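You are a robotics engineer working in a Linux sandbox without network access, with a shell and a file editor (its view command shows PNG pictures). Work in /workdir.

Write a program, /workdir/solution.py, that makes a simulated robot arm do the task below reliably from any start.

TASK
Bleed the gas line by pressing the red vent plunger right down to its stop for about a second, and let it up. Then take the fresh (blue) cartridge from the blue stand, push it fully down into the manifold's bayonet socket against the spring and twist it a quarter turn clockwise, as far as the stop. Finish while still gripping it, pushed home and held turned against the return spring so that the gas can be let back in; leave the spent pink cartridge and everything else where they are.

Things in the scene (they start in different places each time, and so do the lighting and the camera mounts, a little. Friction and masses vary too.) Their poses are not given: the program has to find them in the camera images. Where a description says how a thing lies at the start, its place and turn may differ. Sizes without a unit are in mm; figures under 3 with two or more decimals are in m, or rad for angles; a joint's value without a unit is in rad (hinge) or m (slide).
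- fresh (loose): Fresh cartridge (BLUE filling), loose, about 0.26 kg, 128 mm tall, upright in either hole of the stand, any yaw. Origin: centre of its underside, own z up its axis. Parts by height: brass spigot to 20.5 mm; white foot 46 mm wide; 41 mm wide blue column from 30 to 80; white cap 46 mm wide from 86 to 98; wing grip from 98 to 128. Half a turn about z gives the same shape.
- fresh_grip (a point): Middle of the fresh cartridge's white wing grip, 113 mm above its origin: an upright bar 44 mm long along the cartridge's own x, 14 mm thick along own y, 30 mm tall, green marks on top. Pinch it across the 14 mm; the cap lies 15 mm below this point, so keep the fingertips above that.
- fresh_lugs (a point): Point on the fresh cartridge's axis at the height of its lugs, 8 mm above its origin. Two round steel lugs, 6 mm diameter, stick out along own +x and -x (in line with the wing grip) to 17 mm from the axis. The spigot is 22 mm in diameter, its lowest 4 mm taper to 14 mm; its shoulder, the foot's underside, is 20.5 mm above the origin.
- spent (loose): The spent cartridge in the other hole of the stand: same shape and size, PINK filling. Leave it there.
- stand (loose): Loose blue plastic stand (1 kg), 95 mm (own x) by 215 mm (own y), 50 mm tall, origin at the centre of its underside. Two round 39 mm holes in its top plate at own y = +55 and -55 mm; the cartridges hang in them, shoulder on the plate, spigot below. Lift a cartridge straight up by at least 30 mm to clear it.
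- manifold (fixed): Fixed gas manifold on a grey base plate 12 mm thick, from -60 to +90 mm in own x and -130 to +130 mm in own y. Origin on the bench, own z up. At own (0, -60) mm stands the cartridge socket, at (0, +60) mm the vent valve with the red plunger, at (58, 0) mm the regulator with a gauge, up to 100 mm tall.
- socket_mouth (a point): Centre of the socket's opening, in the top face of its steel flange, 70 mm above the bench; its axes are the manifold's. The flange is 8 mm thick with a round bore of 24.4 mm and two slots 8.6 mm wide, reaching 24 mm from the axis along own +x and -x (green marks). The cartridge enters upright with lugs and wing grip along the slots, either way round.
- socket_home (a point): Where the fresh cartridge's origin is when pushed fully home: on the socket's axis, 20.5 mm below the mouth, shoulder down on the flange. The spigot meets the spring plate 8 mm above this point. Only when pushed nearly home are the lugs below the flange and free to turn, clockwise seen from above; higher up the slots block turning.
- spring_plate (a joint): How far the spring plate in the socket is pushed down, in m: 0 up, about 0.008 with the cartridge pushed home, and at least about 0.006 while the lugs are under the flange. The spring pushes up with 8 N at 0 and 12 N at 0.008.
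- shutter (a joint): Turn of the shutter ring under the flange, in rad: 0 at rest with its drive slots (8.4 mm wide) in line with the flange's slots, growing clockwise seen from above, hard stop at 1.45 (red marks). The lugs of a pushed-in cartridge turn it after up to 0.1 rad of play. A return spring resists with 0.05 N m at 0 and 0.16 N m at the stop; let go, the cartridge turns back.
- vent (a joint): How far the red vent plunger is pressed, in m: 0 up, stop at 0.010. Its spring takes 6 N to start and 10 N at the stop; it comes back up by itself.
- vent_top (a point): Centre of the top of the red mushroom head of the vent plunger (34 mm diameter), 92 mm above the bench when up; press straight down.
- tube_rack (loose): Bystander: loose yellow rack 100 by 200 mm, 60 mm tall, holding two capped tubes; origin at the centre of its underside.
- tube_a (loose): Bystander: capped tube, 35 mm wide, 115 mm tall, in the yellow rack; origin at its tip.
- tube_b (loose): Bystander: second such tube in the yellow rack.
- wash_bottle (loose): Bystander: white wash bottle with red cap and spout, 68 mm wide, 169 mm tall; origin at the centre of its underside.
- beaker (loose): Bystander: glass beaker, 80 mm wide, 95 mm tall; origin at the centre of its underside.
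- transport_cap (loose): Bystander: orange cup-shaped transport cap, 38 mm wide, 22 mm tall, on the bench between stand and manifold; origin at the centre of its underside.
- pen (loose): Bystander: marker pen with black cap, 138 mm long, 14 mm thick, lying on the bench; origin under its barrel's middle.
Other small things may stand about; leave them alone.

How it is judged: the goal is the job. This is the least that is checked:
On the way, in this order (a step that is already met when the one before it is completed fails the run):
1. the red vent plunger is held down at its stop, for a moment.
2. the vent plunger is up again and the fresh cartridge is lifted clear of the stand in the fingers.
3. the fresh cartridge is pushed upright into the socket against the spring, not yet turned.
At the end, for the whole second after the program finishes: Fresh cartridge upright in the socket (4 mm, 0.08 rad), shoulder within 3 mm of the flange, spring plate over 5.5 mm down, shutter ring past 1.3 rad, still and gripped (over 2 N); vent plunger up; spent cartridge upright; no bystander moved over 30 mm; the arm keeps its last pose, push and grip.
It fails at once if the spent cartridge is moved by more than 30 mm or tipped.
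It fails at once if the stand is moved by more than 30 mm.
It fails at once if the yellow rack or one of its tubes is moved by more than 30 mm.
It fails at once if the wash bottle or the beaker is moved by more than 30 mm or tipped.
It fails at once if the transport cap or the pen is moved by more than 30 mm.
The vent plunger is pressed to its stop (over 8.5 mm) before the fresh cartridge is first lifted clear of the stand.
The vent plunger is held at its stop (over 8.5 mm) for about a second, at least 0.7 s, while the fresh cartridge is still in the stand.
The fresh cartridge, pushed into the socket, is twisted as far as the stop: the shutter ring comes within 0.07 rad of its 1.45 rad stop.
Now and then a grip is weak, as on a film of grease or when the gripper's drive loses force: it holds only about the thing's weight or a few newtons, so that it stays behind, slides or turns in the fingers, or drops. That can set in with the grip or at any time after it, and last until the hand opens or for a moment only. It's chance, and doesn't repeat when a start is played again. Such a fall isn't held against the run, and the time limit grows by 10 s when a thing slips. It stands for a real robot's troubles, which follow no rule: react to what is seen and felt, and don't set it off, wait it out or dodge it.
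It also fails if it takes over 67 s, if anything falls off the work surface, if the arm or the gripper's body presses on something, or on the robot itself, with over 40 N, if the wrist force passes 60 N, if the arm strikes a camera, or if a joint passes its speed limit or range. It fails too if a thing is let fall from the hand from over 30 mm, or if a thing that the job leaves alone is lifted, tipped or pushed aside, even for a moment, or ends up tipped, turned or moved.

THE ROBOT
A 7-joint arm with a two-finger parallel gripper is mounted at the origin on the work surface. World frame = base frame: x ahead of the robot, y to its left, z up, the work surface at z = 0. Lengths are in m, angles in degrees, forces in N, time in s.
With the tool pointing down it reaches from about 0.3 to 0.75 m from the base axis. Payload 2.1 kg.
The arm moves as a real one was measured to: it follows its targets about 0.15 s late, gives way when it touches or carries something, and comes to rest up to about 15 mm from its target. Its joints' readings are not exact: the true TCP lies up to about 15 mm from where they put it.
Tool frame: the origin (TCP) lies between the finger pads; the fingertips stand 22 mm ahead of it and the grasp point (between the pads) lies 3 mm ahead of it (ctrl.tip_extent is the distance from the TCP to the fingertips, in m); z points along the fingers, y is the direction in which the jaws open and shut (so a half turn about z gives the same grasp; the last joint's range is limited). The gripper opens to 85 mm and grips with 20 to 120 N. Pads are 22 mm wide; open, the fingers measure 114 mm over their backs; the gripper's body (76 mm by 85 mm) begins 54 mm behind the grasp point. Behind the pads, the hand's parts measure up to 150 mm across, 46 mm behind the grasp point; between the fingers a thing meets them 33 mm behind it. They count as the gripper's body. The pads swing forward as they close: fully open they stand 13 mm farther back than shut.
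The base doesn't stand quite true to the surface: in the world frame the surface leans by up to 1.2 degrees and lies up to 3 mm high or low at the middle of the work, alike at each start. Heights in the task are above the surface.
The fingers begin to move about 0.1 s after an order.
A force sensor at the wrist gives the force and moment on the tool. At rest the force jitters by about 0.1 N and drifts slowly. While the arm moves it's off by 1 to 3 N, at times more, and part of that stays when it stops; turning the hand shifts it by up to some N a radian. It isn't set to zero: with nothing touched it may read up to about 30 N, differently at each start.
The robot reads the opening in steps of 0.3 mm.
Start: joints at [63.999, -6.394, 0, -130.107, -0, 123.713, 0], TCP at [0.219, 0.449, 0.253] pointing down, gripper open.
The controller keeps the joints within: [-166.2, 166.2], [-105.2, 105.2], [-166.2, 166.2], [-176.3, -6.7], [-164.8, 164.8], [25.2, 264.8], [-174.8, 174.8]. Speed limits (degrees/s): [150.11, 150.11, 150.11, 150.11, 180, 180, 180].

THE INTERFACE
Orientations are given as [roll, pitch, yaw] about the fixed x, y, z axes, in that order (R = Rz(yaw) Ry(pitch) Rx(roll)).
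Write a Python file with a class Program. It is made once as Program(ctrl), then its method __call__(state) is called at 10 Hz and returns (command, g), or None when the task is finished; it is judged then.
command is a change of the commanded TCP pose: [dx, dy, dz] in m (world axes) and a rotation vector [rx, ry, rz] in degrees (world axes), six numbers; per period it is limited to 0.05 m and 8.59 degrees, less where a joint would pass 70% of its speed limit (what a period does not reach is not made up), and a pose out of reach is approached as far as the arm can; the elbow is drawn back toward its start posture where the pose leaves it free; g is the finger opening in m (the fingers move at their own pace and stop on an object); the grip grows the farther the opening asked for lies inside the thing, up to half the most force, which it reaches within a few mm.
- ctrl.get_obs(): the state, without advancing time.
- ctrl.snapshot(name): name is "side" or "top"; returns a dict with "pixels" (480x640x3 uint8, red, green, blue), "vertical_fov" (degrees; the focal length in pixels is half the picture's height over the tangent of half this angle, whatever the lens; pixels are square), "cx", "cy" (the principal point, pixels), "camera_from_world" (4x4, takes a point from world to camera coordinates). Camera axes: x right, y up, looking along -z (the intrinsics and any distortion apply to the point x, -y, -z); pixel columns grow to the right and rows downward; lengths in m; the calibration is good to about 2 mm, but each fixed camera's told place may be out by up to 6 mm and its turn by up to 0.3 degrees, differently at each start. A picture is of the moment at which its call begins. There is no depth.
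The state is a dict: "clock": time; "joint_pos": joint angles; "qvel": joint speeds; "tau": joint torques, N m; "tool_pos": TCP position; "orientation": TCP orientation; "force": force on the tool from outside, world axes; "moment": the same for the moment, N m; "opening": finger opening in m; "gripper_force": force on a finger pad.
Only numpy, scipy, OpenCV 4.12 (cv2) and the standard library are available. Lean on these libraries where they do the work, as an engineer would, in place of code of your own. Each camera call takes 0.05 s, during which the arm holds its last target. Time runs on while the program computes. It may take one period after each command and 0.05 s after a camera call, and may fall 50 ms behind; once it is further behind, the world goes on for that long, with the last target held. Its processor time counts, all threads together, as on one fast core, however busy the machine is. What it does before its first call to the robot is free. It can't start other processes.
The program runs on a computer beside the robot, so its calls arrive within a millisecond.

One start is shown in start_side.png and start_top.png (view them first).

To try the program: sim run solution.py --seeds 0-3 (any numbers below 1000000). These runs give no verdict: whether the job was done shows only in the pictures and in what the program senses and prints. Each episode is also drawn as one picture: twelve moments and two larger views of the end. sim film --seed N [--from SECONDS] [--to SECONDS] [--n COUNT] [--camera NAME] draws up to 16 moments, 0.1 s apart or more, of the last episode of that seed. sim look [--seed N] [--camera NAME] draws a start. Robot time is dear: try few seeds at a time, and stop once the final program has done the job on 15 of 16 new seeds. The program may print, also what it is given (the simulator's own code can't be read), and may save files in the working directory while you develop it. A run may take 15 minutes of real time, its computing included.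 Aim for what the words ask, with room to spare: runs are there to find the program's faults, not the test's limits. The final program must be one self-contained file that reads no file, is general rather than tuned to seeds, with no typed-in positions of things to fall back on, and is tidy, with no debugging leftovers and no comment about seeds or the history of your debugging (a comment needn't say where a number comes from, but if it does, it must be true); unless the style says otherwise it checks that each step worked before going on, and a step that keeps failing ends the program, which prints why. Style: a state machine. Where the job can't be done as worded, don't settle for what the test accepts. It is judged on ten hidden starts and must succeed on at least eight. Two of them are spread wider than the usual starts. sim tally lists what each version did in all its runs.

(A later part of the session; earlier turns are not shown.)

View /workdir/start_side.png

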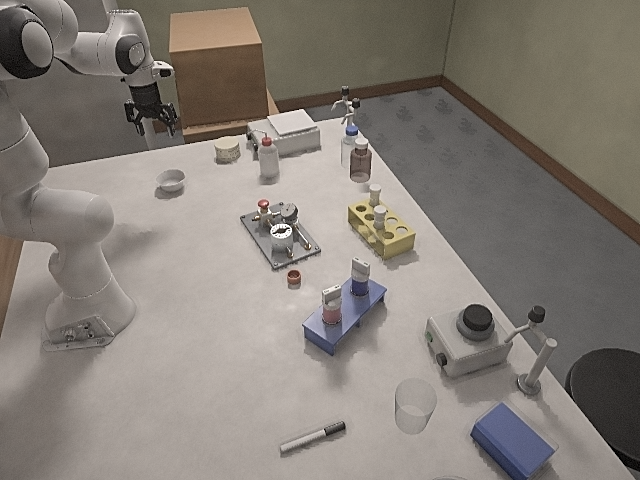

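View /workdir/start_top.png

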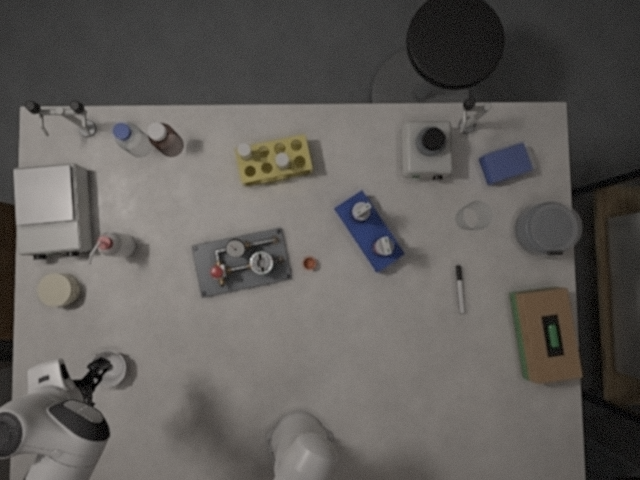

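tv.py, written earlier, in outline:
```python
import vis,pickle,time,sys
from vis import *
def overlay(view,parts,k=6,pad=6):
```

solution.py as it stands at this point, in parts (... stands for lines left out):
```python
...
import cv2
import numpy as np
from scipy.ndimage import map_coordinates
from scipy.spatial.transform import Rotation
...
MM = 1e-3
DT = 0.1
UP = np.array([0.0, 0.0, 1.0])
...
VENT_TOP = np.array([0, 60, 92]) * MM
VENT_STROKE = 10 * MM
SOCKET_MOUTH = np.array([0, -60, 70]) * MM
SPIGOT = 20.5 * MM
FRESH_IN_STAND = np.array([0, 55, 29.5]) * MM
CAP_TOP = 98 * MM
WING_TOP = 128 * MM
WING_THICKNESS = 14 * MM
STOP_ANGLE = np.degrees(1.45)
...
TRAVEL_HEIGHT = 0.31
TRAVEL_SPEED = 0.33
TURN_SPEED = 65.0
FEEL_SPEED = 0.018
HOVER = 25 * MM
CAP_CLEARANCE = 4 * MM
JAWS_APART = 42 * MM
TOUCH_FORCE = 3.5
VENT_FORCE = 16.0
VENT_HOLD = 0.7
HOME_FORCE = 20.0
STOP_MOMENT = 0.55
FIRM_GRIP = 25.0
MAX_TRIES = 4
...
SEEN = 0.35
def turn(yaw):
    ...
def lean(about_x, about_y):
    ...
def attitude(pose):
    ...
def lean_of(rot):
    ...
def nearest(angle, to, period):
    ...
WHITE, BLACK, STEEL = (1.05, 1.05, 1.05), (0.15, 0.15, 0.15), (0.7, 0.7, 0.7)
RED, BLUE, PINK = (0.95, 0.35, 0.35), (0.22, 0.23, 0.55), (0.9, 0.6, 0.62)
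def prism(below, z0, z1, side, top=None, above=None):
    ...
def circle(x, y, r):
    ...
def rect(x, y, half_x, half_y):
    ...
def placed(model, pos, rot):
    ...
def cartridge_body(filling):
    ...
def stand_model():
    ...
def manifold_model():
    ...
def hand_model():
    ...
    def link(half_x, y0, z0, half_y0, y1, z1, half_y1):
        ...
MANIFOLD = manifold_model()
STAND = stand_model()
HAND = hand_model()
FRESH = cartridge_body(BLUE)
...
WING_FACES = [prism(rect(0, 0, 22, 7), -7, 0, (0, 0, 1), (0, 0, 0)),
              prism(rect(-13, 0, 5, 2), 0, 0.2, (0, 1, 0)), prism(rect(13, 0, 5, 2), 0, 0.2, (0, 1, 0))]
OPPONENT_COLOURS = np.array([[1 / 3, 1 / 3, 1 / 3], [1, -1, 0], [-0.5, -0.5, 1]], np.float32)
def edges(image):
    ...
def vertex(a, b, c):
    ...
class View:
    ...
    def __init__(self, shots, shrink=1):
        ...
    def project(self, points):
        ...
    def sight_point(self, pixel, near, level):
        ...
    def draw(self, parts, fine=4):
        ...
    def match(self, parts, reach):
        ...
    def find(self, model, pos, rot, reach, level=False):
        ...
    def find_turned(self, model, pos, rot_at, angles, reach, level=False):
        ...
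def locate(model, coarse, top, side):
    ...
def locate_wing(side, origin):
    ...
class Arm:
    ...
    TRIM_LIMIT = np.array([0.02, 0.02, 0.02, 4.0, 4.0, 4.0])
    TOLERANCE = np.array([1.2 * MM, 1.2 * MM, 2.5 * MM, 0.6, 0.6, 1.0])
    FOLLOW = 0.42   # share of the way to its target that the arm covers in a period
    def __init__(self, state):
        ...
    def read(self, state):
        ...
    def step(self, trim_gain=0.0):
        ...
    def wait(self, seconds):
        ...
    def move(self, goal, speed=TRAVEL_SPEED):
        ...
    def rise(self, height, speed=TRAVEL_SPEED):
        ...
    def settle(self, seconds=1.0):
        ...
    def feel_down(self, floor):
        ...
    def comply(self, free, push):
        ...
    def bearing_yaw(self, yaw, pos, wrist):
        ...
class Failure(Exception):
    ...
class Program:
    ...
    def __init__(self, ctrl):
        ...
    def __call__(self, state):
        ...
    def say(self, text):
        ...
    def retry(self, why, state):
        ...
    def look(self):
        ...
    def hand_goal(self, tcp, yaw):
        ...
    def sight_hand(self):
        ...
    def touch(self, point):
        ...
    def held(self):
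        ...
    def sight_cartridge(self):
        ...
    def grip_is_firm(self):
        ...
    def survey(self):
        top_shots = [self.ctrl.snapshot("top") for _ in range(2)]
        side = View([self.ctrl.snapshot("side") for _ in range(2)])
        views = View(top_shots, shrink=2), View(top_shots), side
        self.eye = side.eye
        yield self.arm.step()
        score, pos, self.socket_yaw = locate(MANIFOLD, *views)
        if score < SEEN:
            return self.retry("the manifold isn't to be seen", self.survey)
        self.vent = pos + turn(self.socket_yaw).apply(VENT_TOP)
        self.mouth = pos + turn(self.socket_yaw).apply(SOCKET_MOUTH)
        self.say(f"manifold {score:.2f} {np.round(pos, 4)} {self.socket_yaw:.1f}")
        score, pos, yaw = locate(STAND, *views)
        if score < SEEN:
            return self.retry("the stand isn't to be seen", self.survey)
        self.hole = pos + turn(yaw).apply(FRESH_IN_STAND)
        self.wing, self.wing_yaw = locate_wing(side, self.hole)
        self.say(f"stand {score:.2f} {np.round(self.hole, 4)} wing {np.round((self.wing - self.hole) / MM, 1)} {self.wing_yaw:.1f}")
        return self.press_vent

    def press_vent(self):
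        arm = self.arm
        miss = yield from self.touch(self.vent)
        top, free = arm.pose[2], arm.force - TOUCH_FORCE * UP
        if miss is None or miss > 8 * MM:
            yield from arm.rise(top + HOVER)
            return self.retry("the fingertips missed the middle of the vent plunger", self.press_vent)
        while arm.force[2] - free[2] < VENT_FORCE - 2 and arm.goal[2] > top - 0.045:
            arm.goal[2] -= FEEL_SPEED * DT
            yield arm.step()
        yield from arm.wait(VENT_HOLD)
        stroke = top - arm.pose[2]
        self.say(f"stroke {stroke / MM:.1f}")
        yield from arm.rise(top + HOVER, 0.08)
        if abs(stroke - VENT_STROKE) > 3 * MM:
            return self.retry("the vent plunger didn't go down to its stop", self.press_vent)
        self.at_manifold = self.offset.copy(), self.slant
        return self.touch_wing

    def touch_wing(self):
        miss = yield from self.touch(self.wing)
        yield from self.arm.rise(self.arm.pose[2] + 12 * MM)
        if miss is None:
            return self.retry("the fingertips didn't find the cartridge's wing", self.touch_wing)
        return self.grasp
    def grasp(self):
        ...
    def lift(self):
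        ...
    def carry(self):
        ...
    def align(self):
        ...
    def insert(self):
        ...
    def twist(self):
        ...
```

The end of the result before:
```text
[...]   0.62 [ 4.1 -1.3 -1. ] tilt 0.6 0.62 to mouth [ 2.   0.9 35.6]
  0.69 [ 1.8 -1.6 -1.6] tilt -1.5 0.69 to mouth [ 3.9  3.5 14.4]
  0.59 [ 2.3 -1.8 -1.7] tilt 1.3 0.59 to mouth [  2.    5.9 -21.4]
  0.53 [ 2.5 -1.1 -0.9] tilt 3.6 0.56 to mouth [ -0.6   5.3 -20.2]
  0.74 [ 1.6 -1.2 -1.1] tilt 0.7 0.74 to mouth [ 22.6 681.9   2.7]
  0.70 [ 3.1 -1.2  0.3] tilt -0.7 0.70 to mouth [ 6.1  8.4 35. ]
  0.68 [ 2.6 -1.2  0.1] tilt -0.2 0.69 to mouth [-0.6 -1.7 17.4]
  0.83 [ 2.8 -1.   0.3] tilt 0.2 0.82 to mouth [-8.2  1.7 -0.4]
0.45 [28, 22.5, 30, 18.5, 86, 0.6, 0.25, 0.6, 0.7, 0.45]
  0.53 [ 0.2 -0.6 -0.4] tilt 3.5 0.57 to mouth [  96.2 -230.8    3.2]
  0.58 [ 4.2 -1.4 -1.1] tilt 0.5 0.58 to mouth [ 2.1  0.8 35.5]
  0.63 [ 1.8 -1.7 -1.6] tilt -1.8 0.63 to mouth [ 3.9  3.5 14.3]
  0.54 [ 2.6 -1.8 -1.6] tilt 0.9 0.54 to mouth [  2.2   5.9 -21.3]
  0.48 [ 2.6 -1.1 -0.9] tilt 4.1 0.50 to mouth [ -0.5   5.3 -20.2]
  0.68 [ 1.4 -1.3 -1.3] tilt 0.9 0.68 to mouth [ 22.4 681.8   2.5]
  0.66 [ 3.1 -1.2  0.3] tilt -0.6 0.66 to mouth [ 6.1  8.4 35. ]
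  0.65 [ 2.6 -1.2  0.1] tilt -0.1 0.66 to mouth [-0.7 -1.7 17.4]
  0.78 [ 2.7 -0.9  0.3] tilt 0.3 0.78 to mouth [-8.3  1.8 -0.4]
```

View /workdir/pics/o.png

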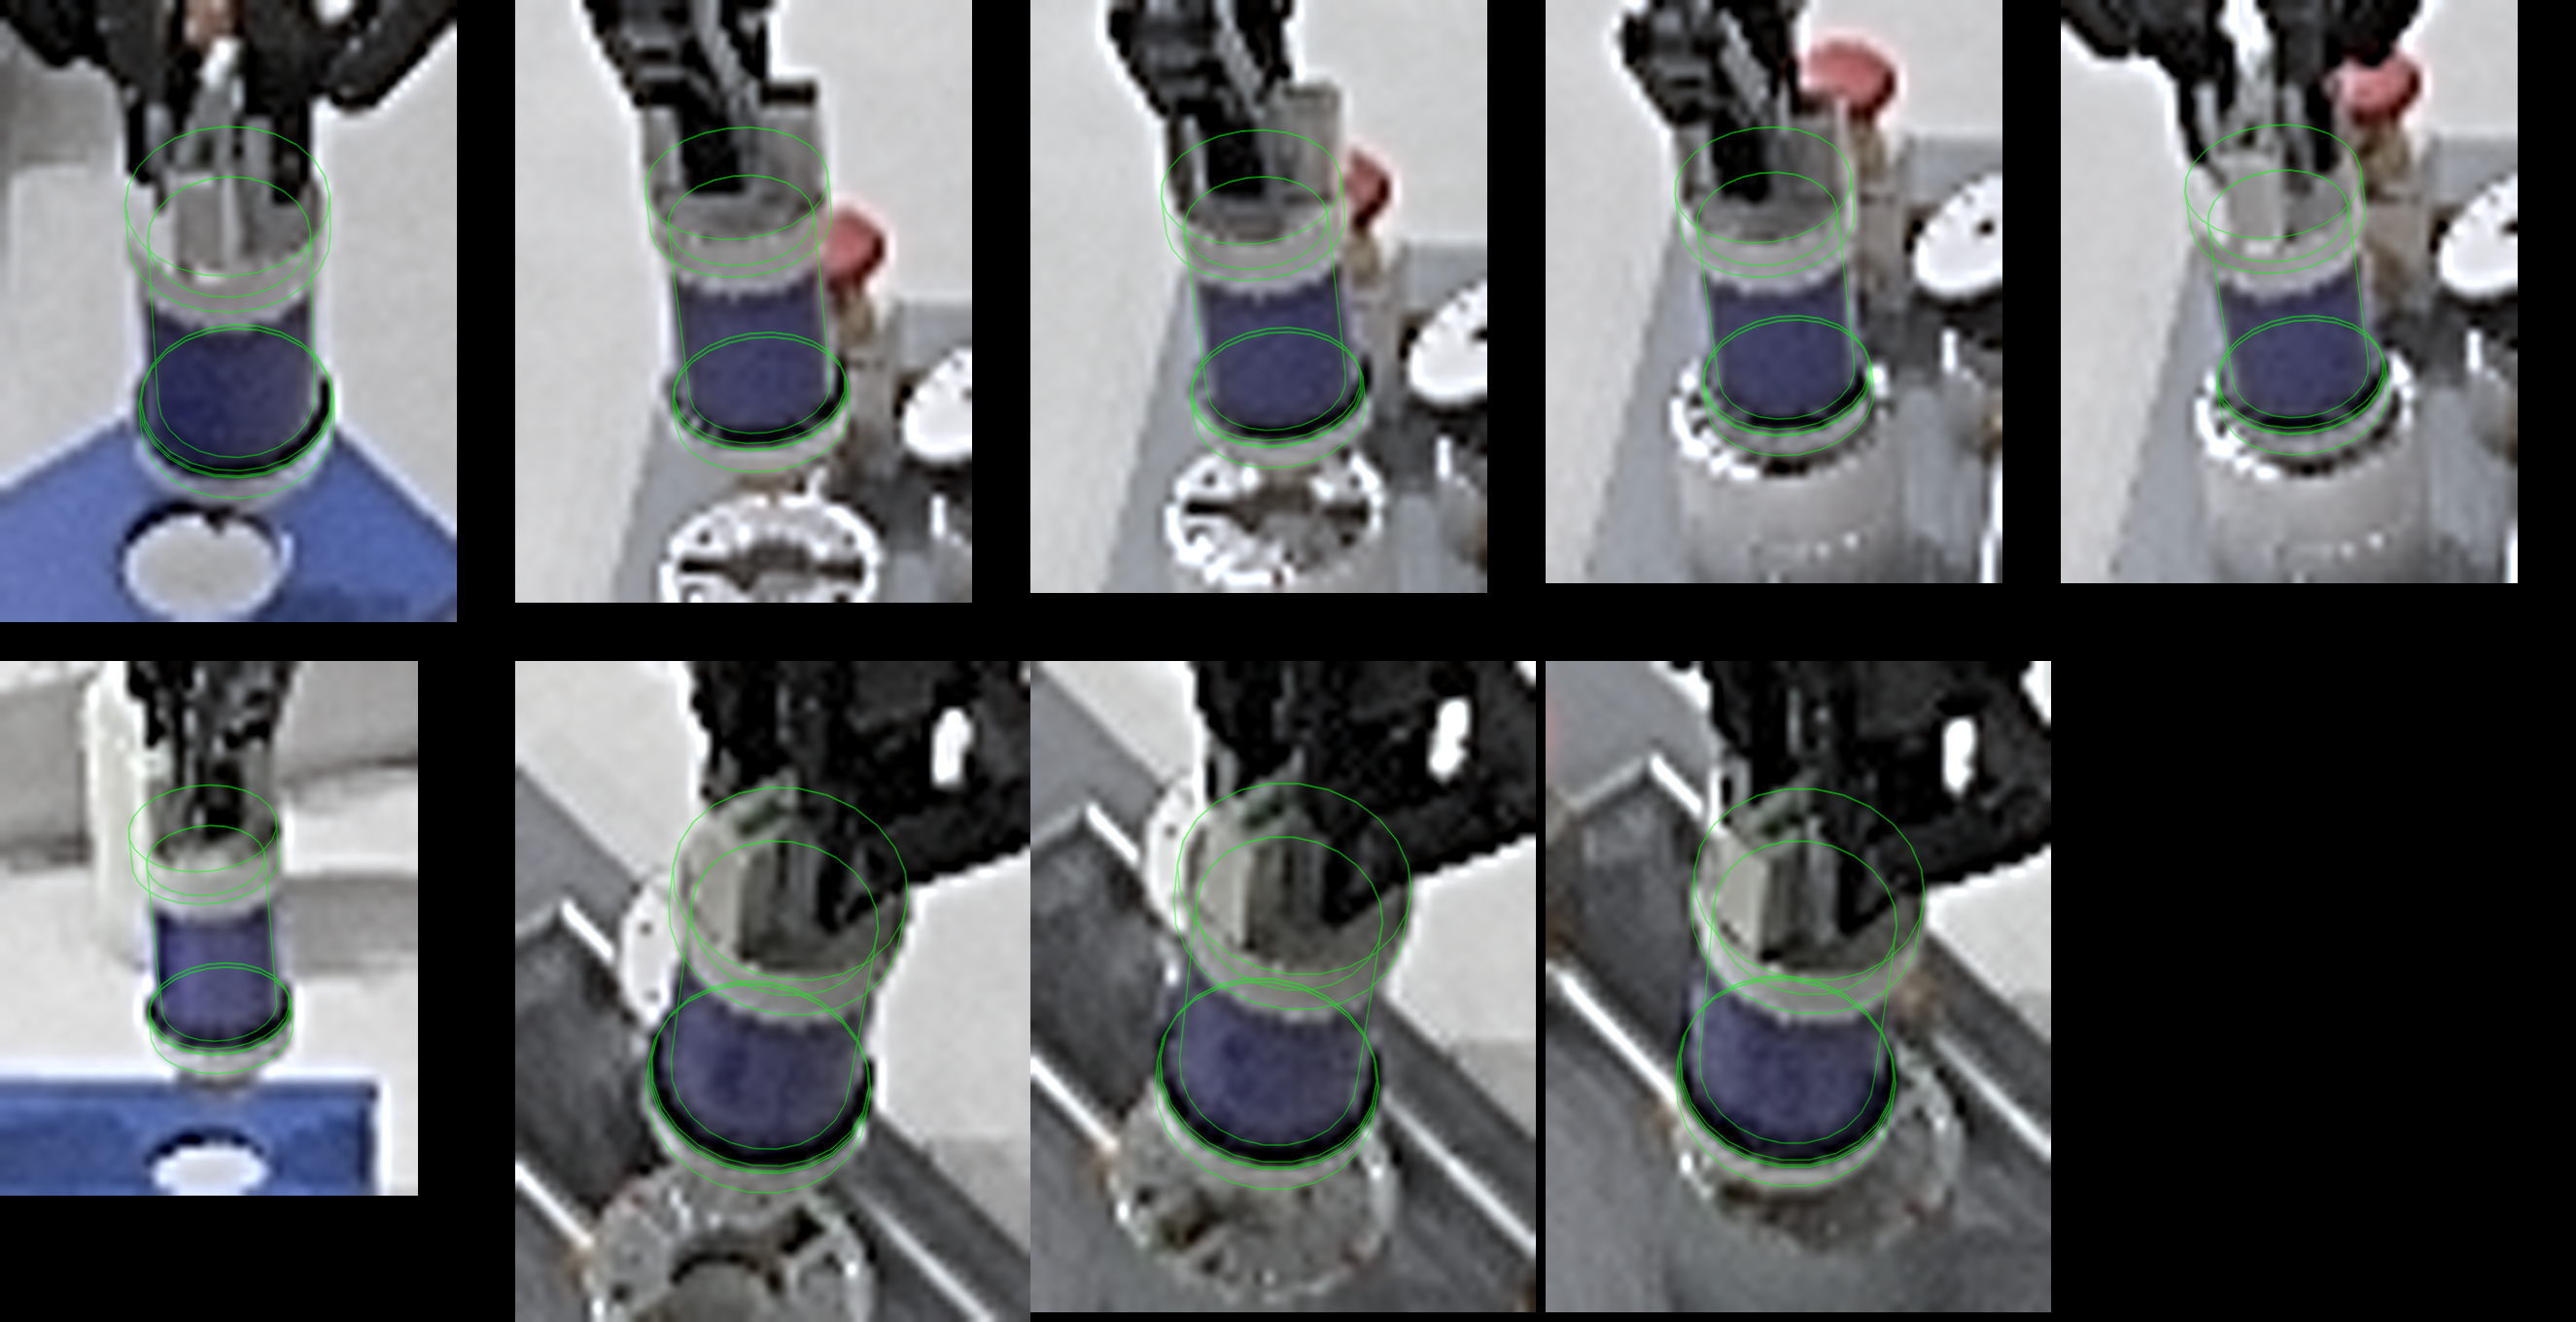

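```bash
cd /workdir; cat > fm.py <<'E'
import sys,pickle
from solution import *
from tv import overlay,tile
np.set_printoptions(precision=1,suppress=True,linewidth=200)
ims=[]
for f in sys.argv[1:]:
    log,shots,V=pickle.load(open(f,'rb'))
    side=View([s for s in shots if s['cam']=='side' and s['state']=='survey']); R=turn(V['socket_yaw']); pos=V['mouth']-R.apply(SOCKET_MOUTH)
    ims.append(overlay(side,placed(MANIFOLD,pos,R),9))
    side.ground=.55
    for nm,P in (('socket',MANIFOLD[1:4]),('vent',MANIFOLD[5:7]),('bolts',MANIFOLD[7:11])):
        sc,q=side.find(P,pos,R,3); print(nm,round(sc,2),(q-pos)*1e3,end=' | ')
    print()
cv2.imwrite('pics/o.png',tile(ims,3))
E
python3 fm.py data/run_2569102.pkl data/run_692061.pkl
```

View /workdir/pics/o.png

```text
socket 0.88 [-0.6  0.9  0.9] | vent 0.54 [-1.1  2.2  2.2] | bolts 0.77 [-0.8  0.8  0.7] | 
socket 0.64 [-0.1  0.5  0.3] | vent 0.73 [0.9 0.9 0.8] | bolts 0.87 [0.2 1.  0.6] |
```

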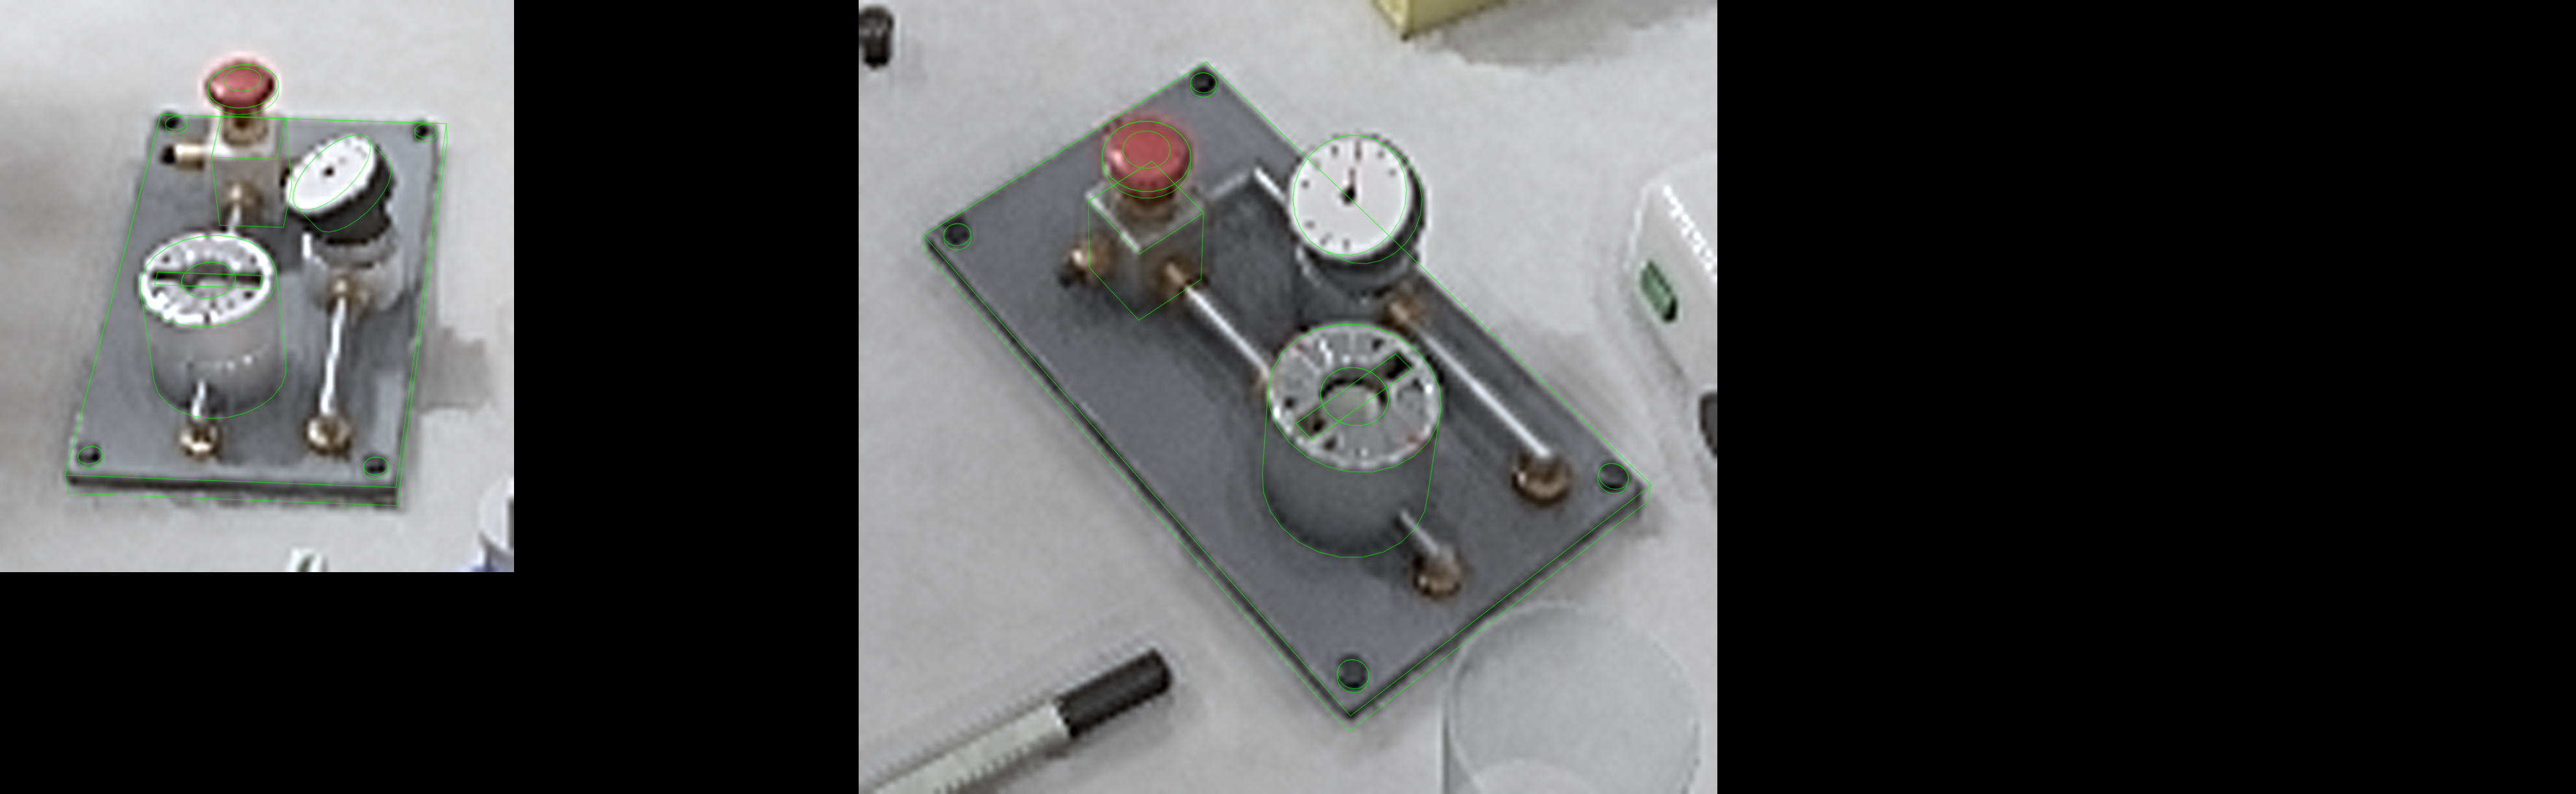

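```bash
cd /workdir; cat > fit2.py <<'E'
import sys,pickle
from solution import *
from tv import overlay,tile
np.set_printoptions(precision=1,suppress=True,linewidth=200)
def H(st): return Rotation.from_euler('xyz',st['orientation'],degrees=True)*lean(180,0)
def sc(v,parts):
    d,c=v.draw(parts); tx,ty=edges(d); h,w=d.shape[:2]
    return ((v.gx[c[1]:c[1]+h,c[0]:c[0]+w]*tx).sum()+(v.gy[c[1]:c[1]+h,c[0]:c[0]+w]*ty).sum())/np.sqrt((tx*tx+ty*ty).sum())
def opt(D,model,p,steps,zi,tilt):
    p=np.array(p,float)
    for it in range(4):
        for d in D:
            if tilt:
                s,d[1],t=d[0].find_turned(model(p),d[1],lambda a:lean(0,a)*d[2],np.arange(-3,3.1,1),5); d[2]=lean(0,t)*d[2]
            else: s,d[1]=d[0].find(model(p),d[1],d[2],5)
        f=lambda p,dz:np.mean([sc(v,placed(model(p),q+[0,0,dz],R)) for v,q,R in D]); best=f(p,0)
        for k in (2,1):
            for j in range(len(p)+1):
                for sg in (1,-1):
                    q=p.copy();dz=0
                    if j<len(p): q[j]+=sg*k*steps[j]
                    else: q[zi]-=sg*k; dz=sg*k*1e-3
                    b=f(q,dz)
                    if b>best+.005:
                        best,p=b,q
                        for d in D: d[1]=d[1]+[0,0,dz]
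        print(best,p.round(2).tolist())
    cv2.imwrite('pics/o%d.png'%tilt,tile([overlay(v,placed(model(p),q,R),7) for v,q,R in D][::1+tilt],5))
    return p
C=[];Hd=[];M=[]
for f in ('data/run_2569102.pkl','data/run_692061.pkl'):
    log,shots,V=pickle.load(open(f,'rb'))
    al=[x for x in shots if x['state']=='align'][0]['offset']; li=[x for x in shots if x['state']=='lift'][0]['offset']
    for s in shots:
        if s['state']=='survey': continue
        R=lean(1.8,s['slant'])*H(s['st']); off=li if s['state'] in('lift','touch_wing') else al
        if s['state'] in ('press_vent','touch_wing'): Hd.append([View([s]),s['st']['tool_pos']+off,R])
        else:
            v=View([s]); v.ground=.6; C.append([v,s['st']['tool_pos']+off+R.apply(V['hang']),R]); M.append(V['mouth'])
def cm(p):
    return [prism(circle(0,0,23),20.5,p[0],(p[5],)*3),prism(circle(0,0,p[1]),p[0],p[2],BLACK),prism(circle(0,0,p[3]),p[2],p[4],(p[6],p[6],p[7])),prism(circle(0,0,p[10]),p[4],86,(p[8],)*3),prism(circle(0,0,23),86,98,(p[8],)*3,(p[9],)*3)]
opt(C,cm,[27,22,30,19,81,.7,.25,.55,.75,.6,21],[.5,.5,1,.5,1,.03,.03,.03,.03,.03,.5],[0,2,4],0)
for d,m in zip(C,M): print((d[1]-m)*1e3)
def hm(p):
    def link(half_x, y0, z0, half_y0, y1, z1, half_y1):
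        return prism(rect(0, y0, half_x, half_y0), z0, z1, BLACK, above=rect(0, y1, half_x, half_y1))
    parts = [link(11,0,-22,p[0],0,16,p[1]), link(15,0,p[2],p[3],0,p[4],p[5]), prism(circle(0,0,37),p[4],p[6],BLACK), prism(circle(0,0,43),p[6],p[6]+15,(p[25],)*3)]
    for s in (-1,1):
        parts += [link(8,s*p[7],p[8],4,s*p[9],p[10],p[11]), link(13,s*p[12],25,5,s*p[13],75,5), link(12,s*p[14],p[15],p[16],s*p[17],p[18],p[19]), link(8,s*p[20],p[21],p[22],s*p[23],p[24],p[22])]
    return parts
p0=[d[1].copy() for d in Hd]
opt(Hd,hm,[7,15,57,20,84,40,156,8,18,20,26,9,9,13,24,23,5,53,63,7,48,62,5,30,86,.8],[1]*25+[.05],[2,4,6,8,10,15,18,21,24],1)
for d,p in zip(Hd,p0): print((d[1]-p)*1e3)
E
python3 fit2.py
```

View /workdir/pics/o1.png

```text
11.183394 [26.0, 22.0, 31.0, 19.0, 78.0, 0.73, 0.34, 0.46, 0.72, 0.51, 21.0]
11.395683 [26.5, 22.0, 30.0, 19.0, 78.0, 0.73, 0.34, 0.43, 0.63, 0.51, 21.0]
11.427404 [25.5, 22.0, 29.0, 19.0, 77.0, 0.73, 0.34, 0.43, 0.63, 0.51, 21.0]
11.418849 [25.5, 22.0, 29.0, 19.0, 77.0, 0.73, 0.34, 0.43, 0.63, 0.51, 21.0]
[  95.4 -231.5    6.1]
[ 1.8 -0.1 38.7]
[ 5.   2.7 17.8]
[  1.6   5.  -18.3]
[ -1.1   4.2 -17.3]
[ 22.7 680.8   6. ]
[ 5.9  7.9 37.9]
[-0.4 -2.3 20.2]
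[-8.5  1.4  2.5]
23.208483 [9.0, 15.0, 59.0, 19.0, 86.0, 40.0, 161.0, 11.0, 19.0, 20.0, 28.0, 9.0, 9.0, 13.0, 26.0, 25.0, 5.0, 53.0, 65.0, 7.0, 48.0, 64.0, 3.0, 32.0, 88.0, 0.95]
23.271233 [9.0, 15.0, 58.0, 18.0, 86.0, 40.0, 161.0, 11.0, 19.0, 20.0, 28.0, 9.0, 9.0, 13.0, 26.0, 25.0, 5.0, 53.0, 65.0, 7.0, 48.0, 64.0, 3.0, 32.0, 88.0, 0.95]
23.283539 [9.0, 15.0, 58.0, 18.0, 86.0, 40.0, 161.0, 11.0, 19.0, 20.0, 28.0, 9.0, 9.0, 13.0, 26.0, 25.0, 5.0, 53.0, 65.0, 7.0, 48.0, 64.0, 3.0, 32.0, 88.0, 0.95]
23.27919 [9.0, 15.0, 58.0, 18.0, 86.0, 40.0, 161.0, 11.0, 19.0, 20.0, 28.0, 9.0, 8.0, 13.0, 26.0, 25.0, 5.0, 53.0, 65.0, 7.0, 48.0, 64.0, 3.0, 32.0, 88.0, 0.95]
[ 0.1  1.1 -0.5]
[-0.2  1.  -0.7]
[ 0.6  0.9 -0.6]
[ 0.2  1.  -0.6]
[ 0.3  1.3 -0.6]
[ 0.2  1.3 -0.6]
[ 0.7  1.5 -0.6]
[ 0.2  1.6 -0.7]
[ 0.6  1.6 -0.5]
[ 0.6  1.7 -0.5]
[ 0.9  0.6 -0.6]
[ 1.   0.5 -0.8]
```

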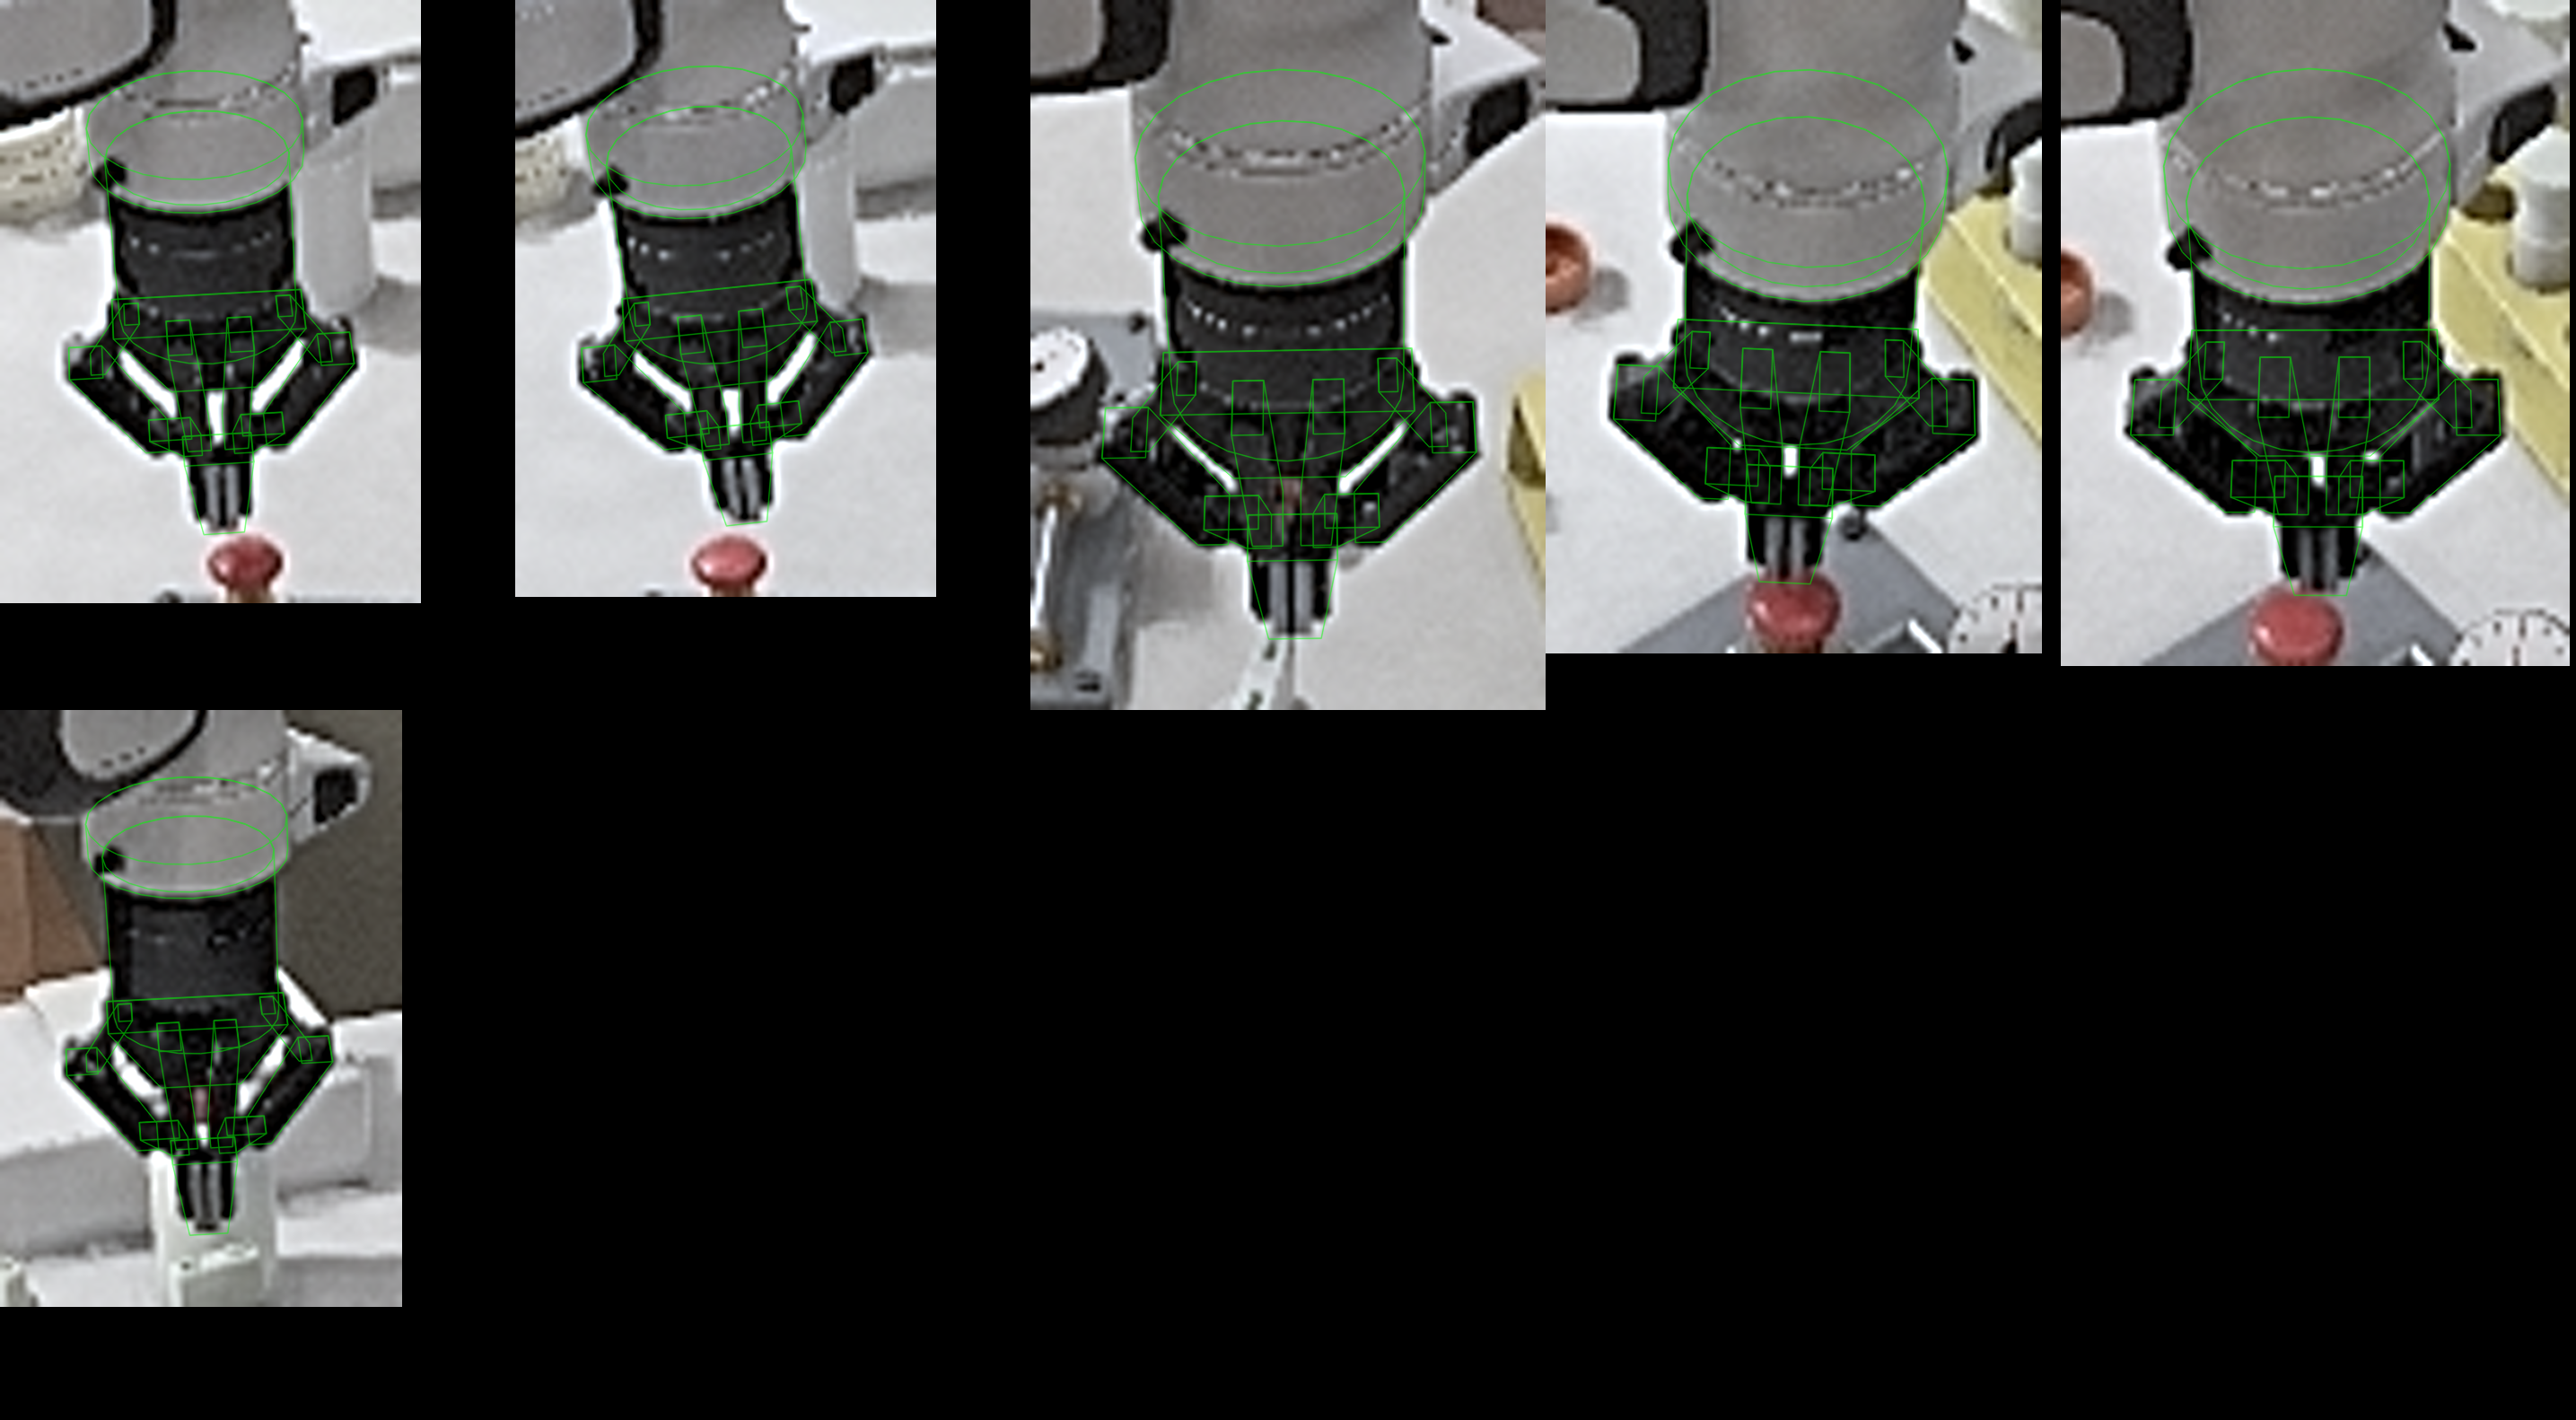

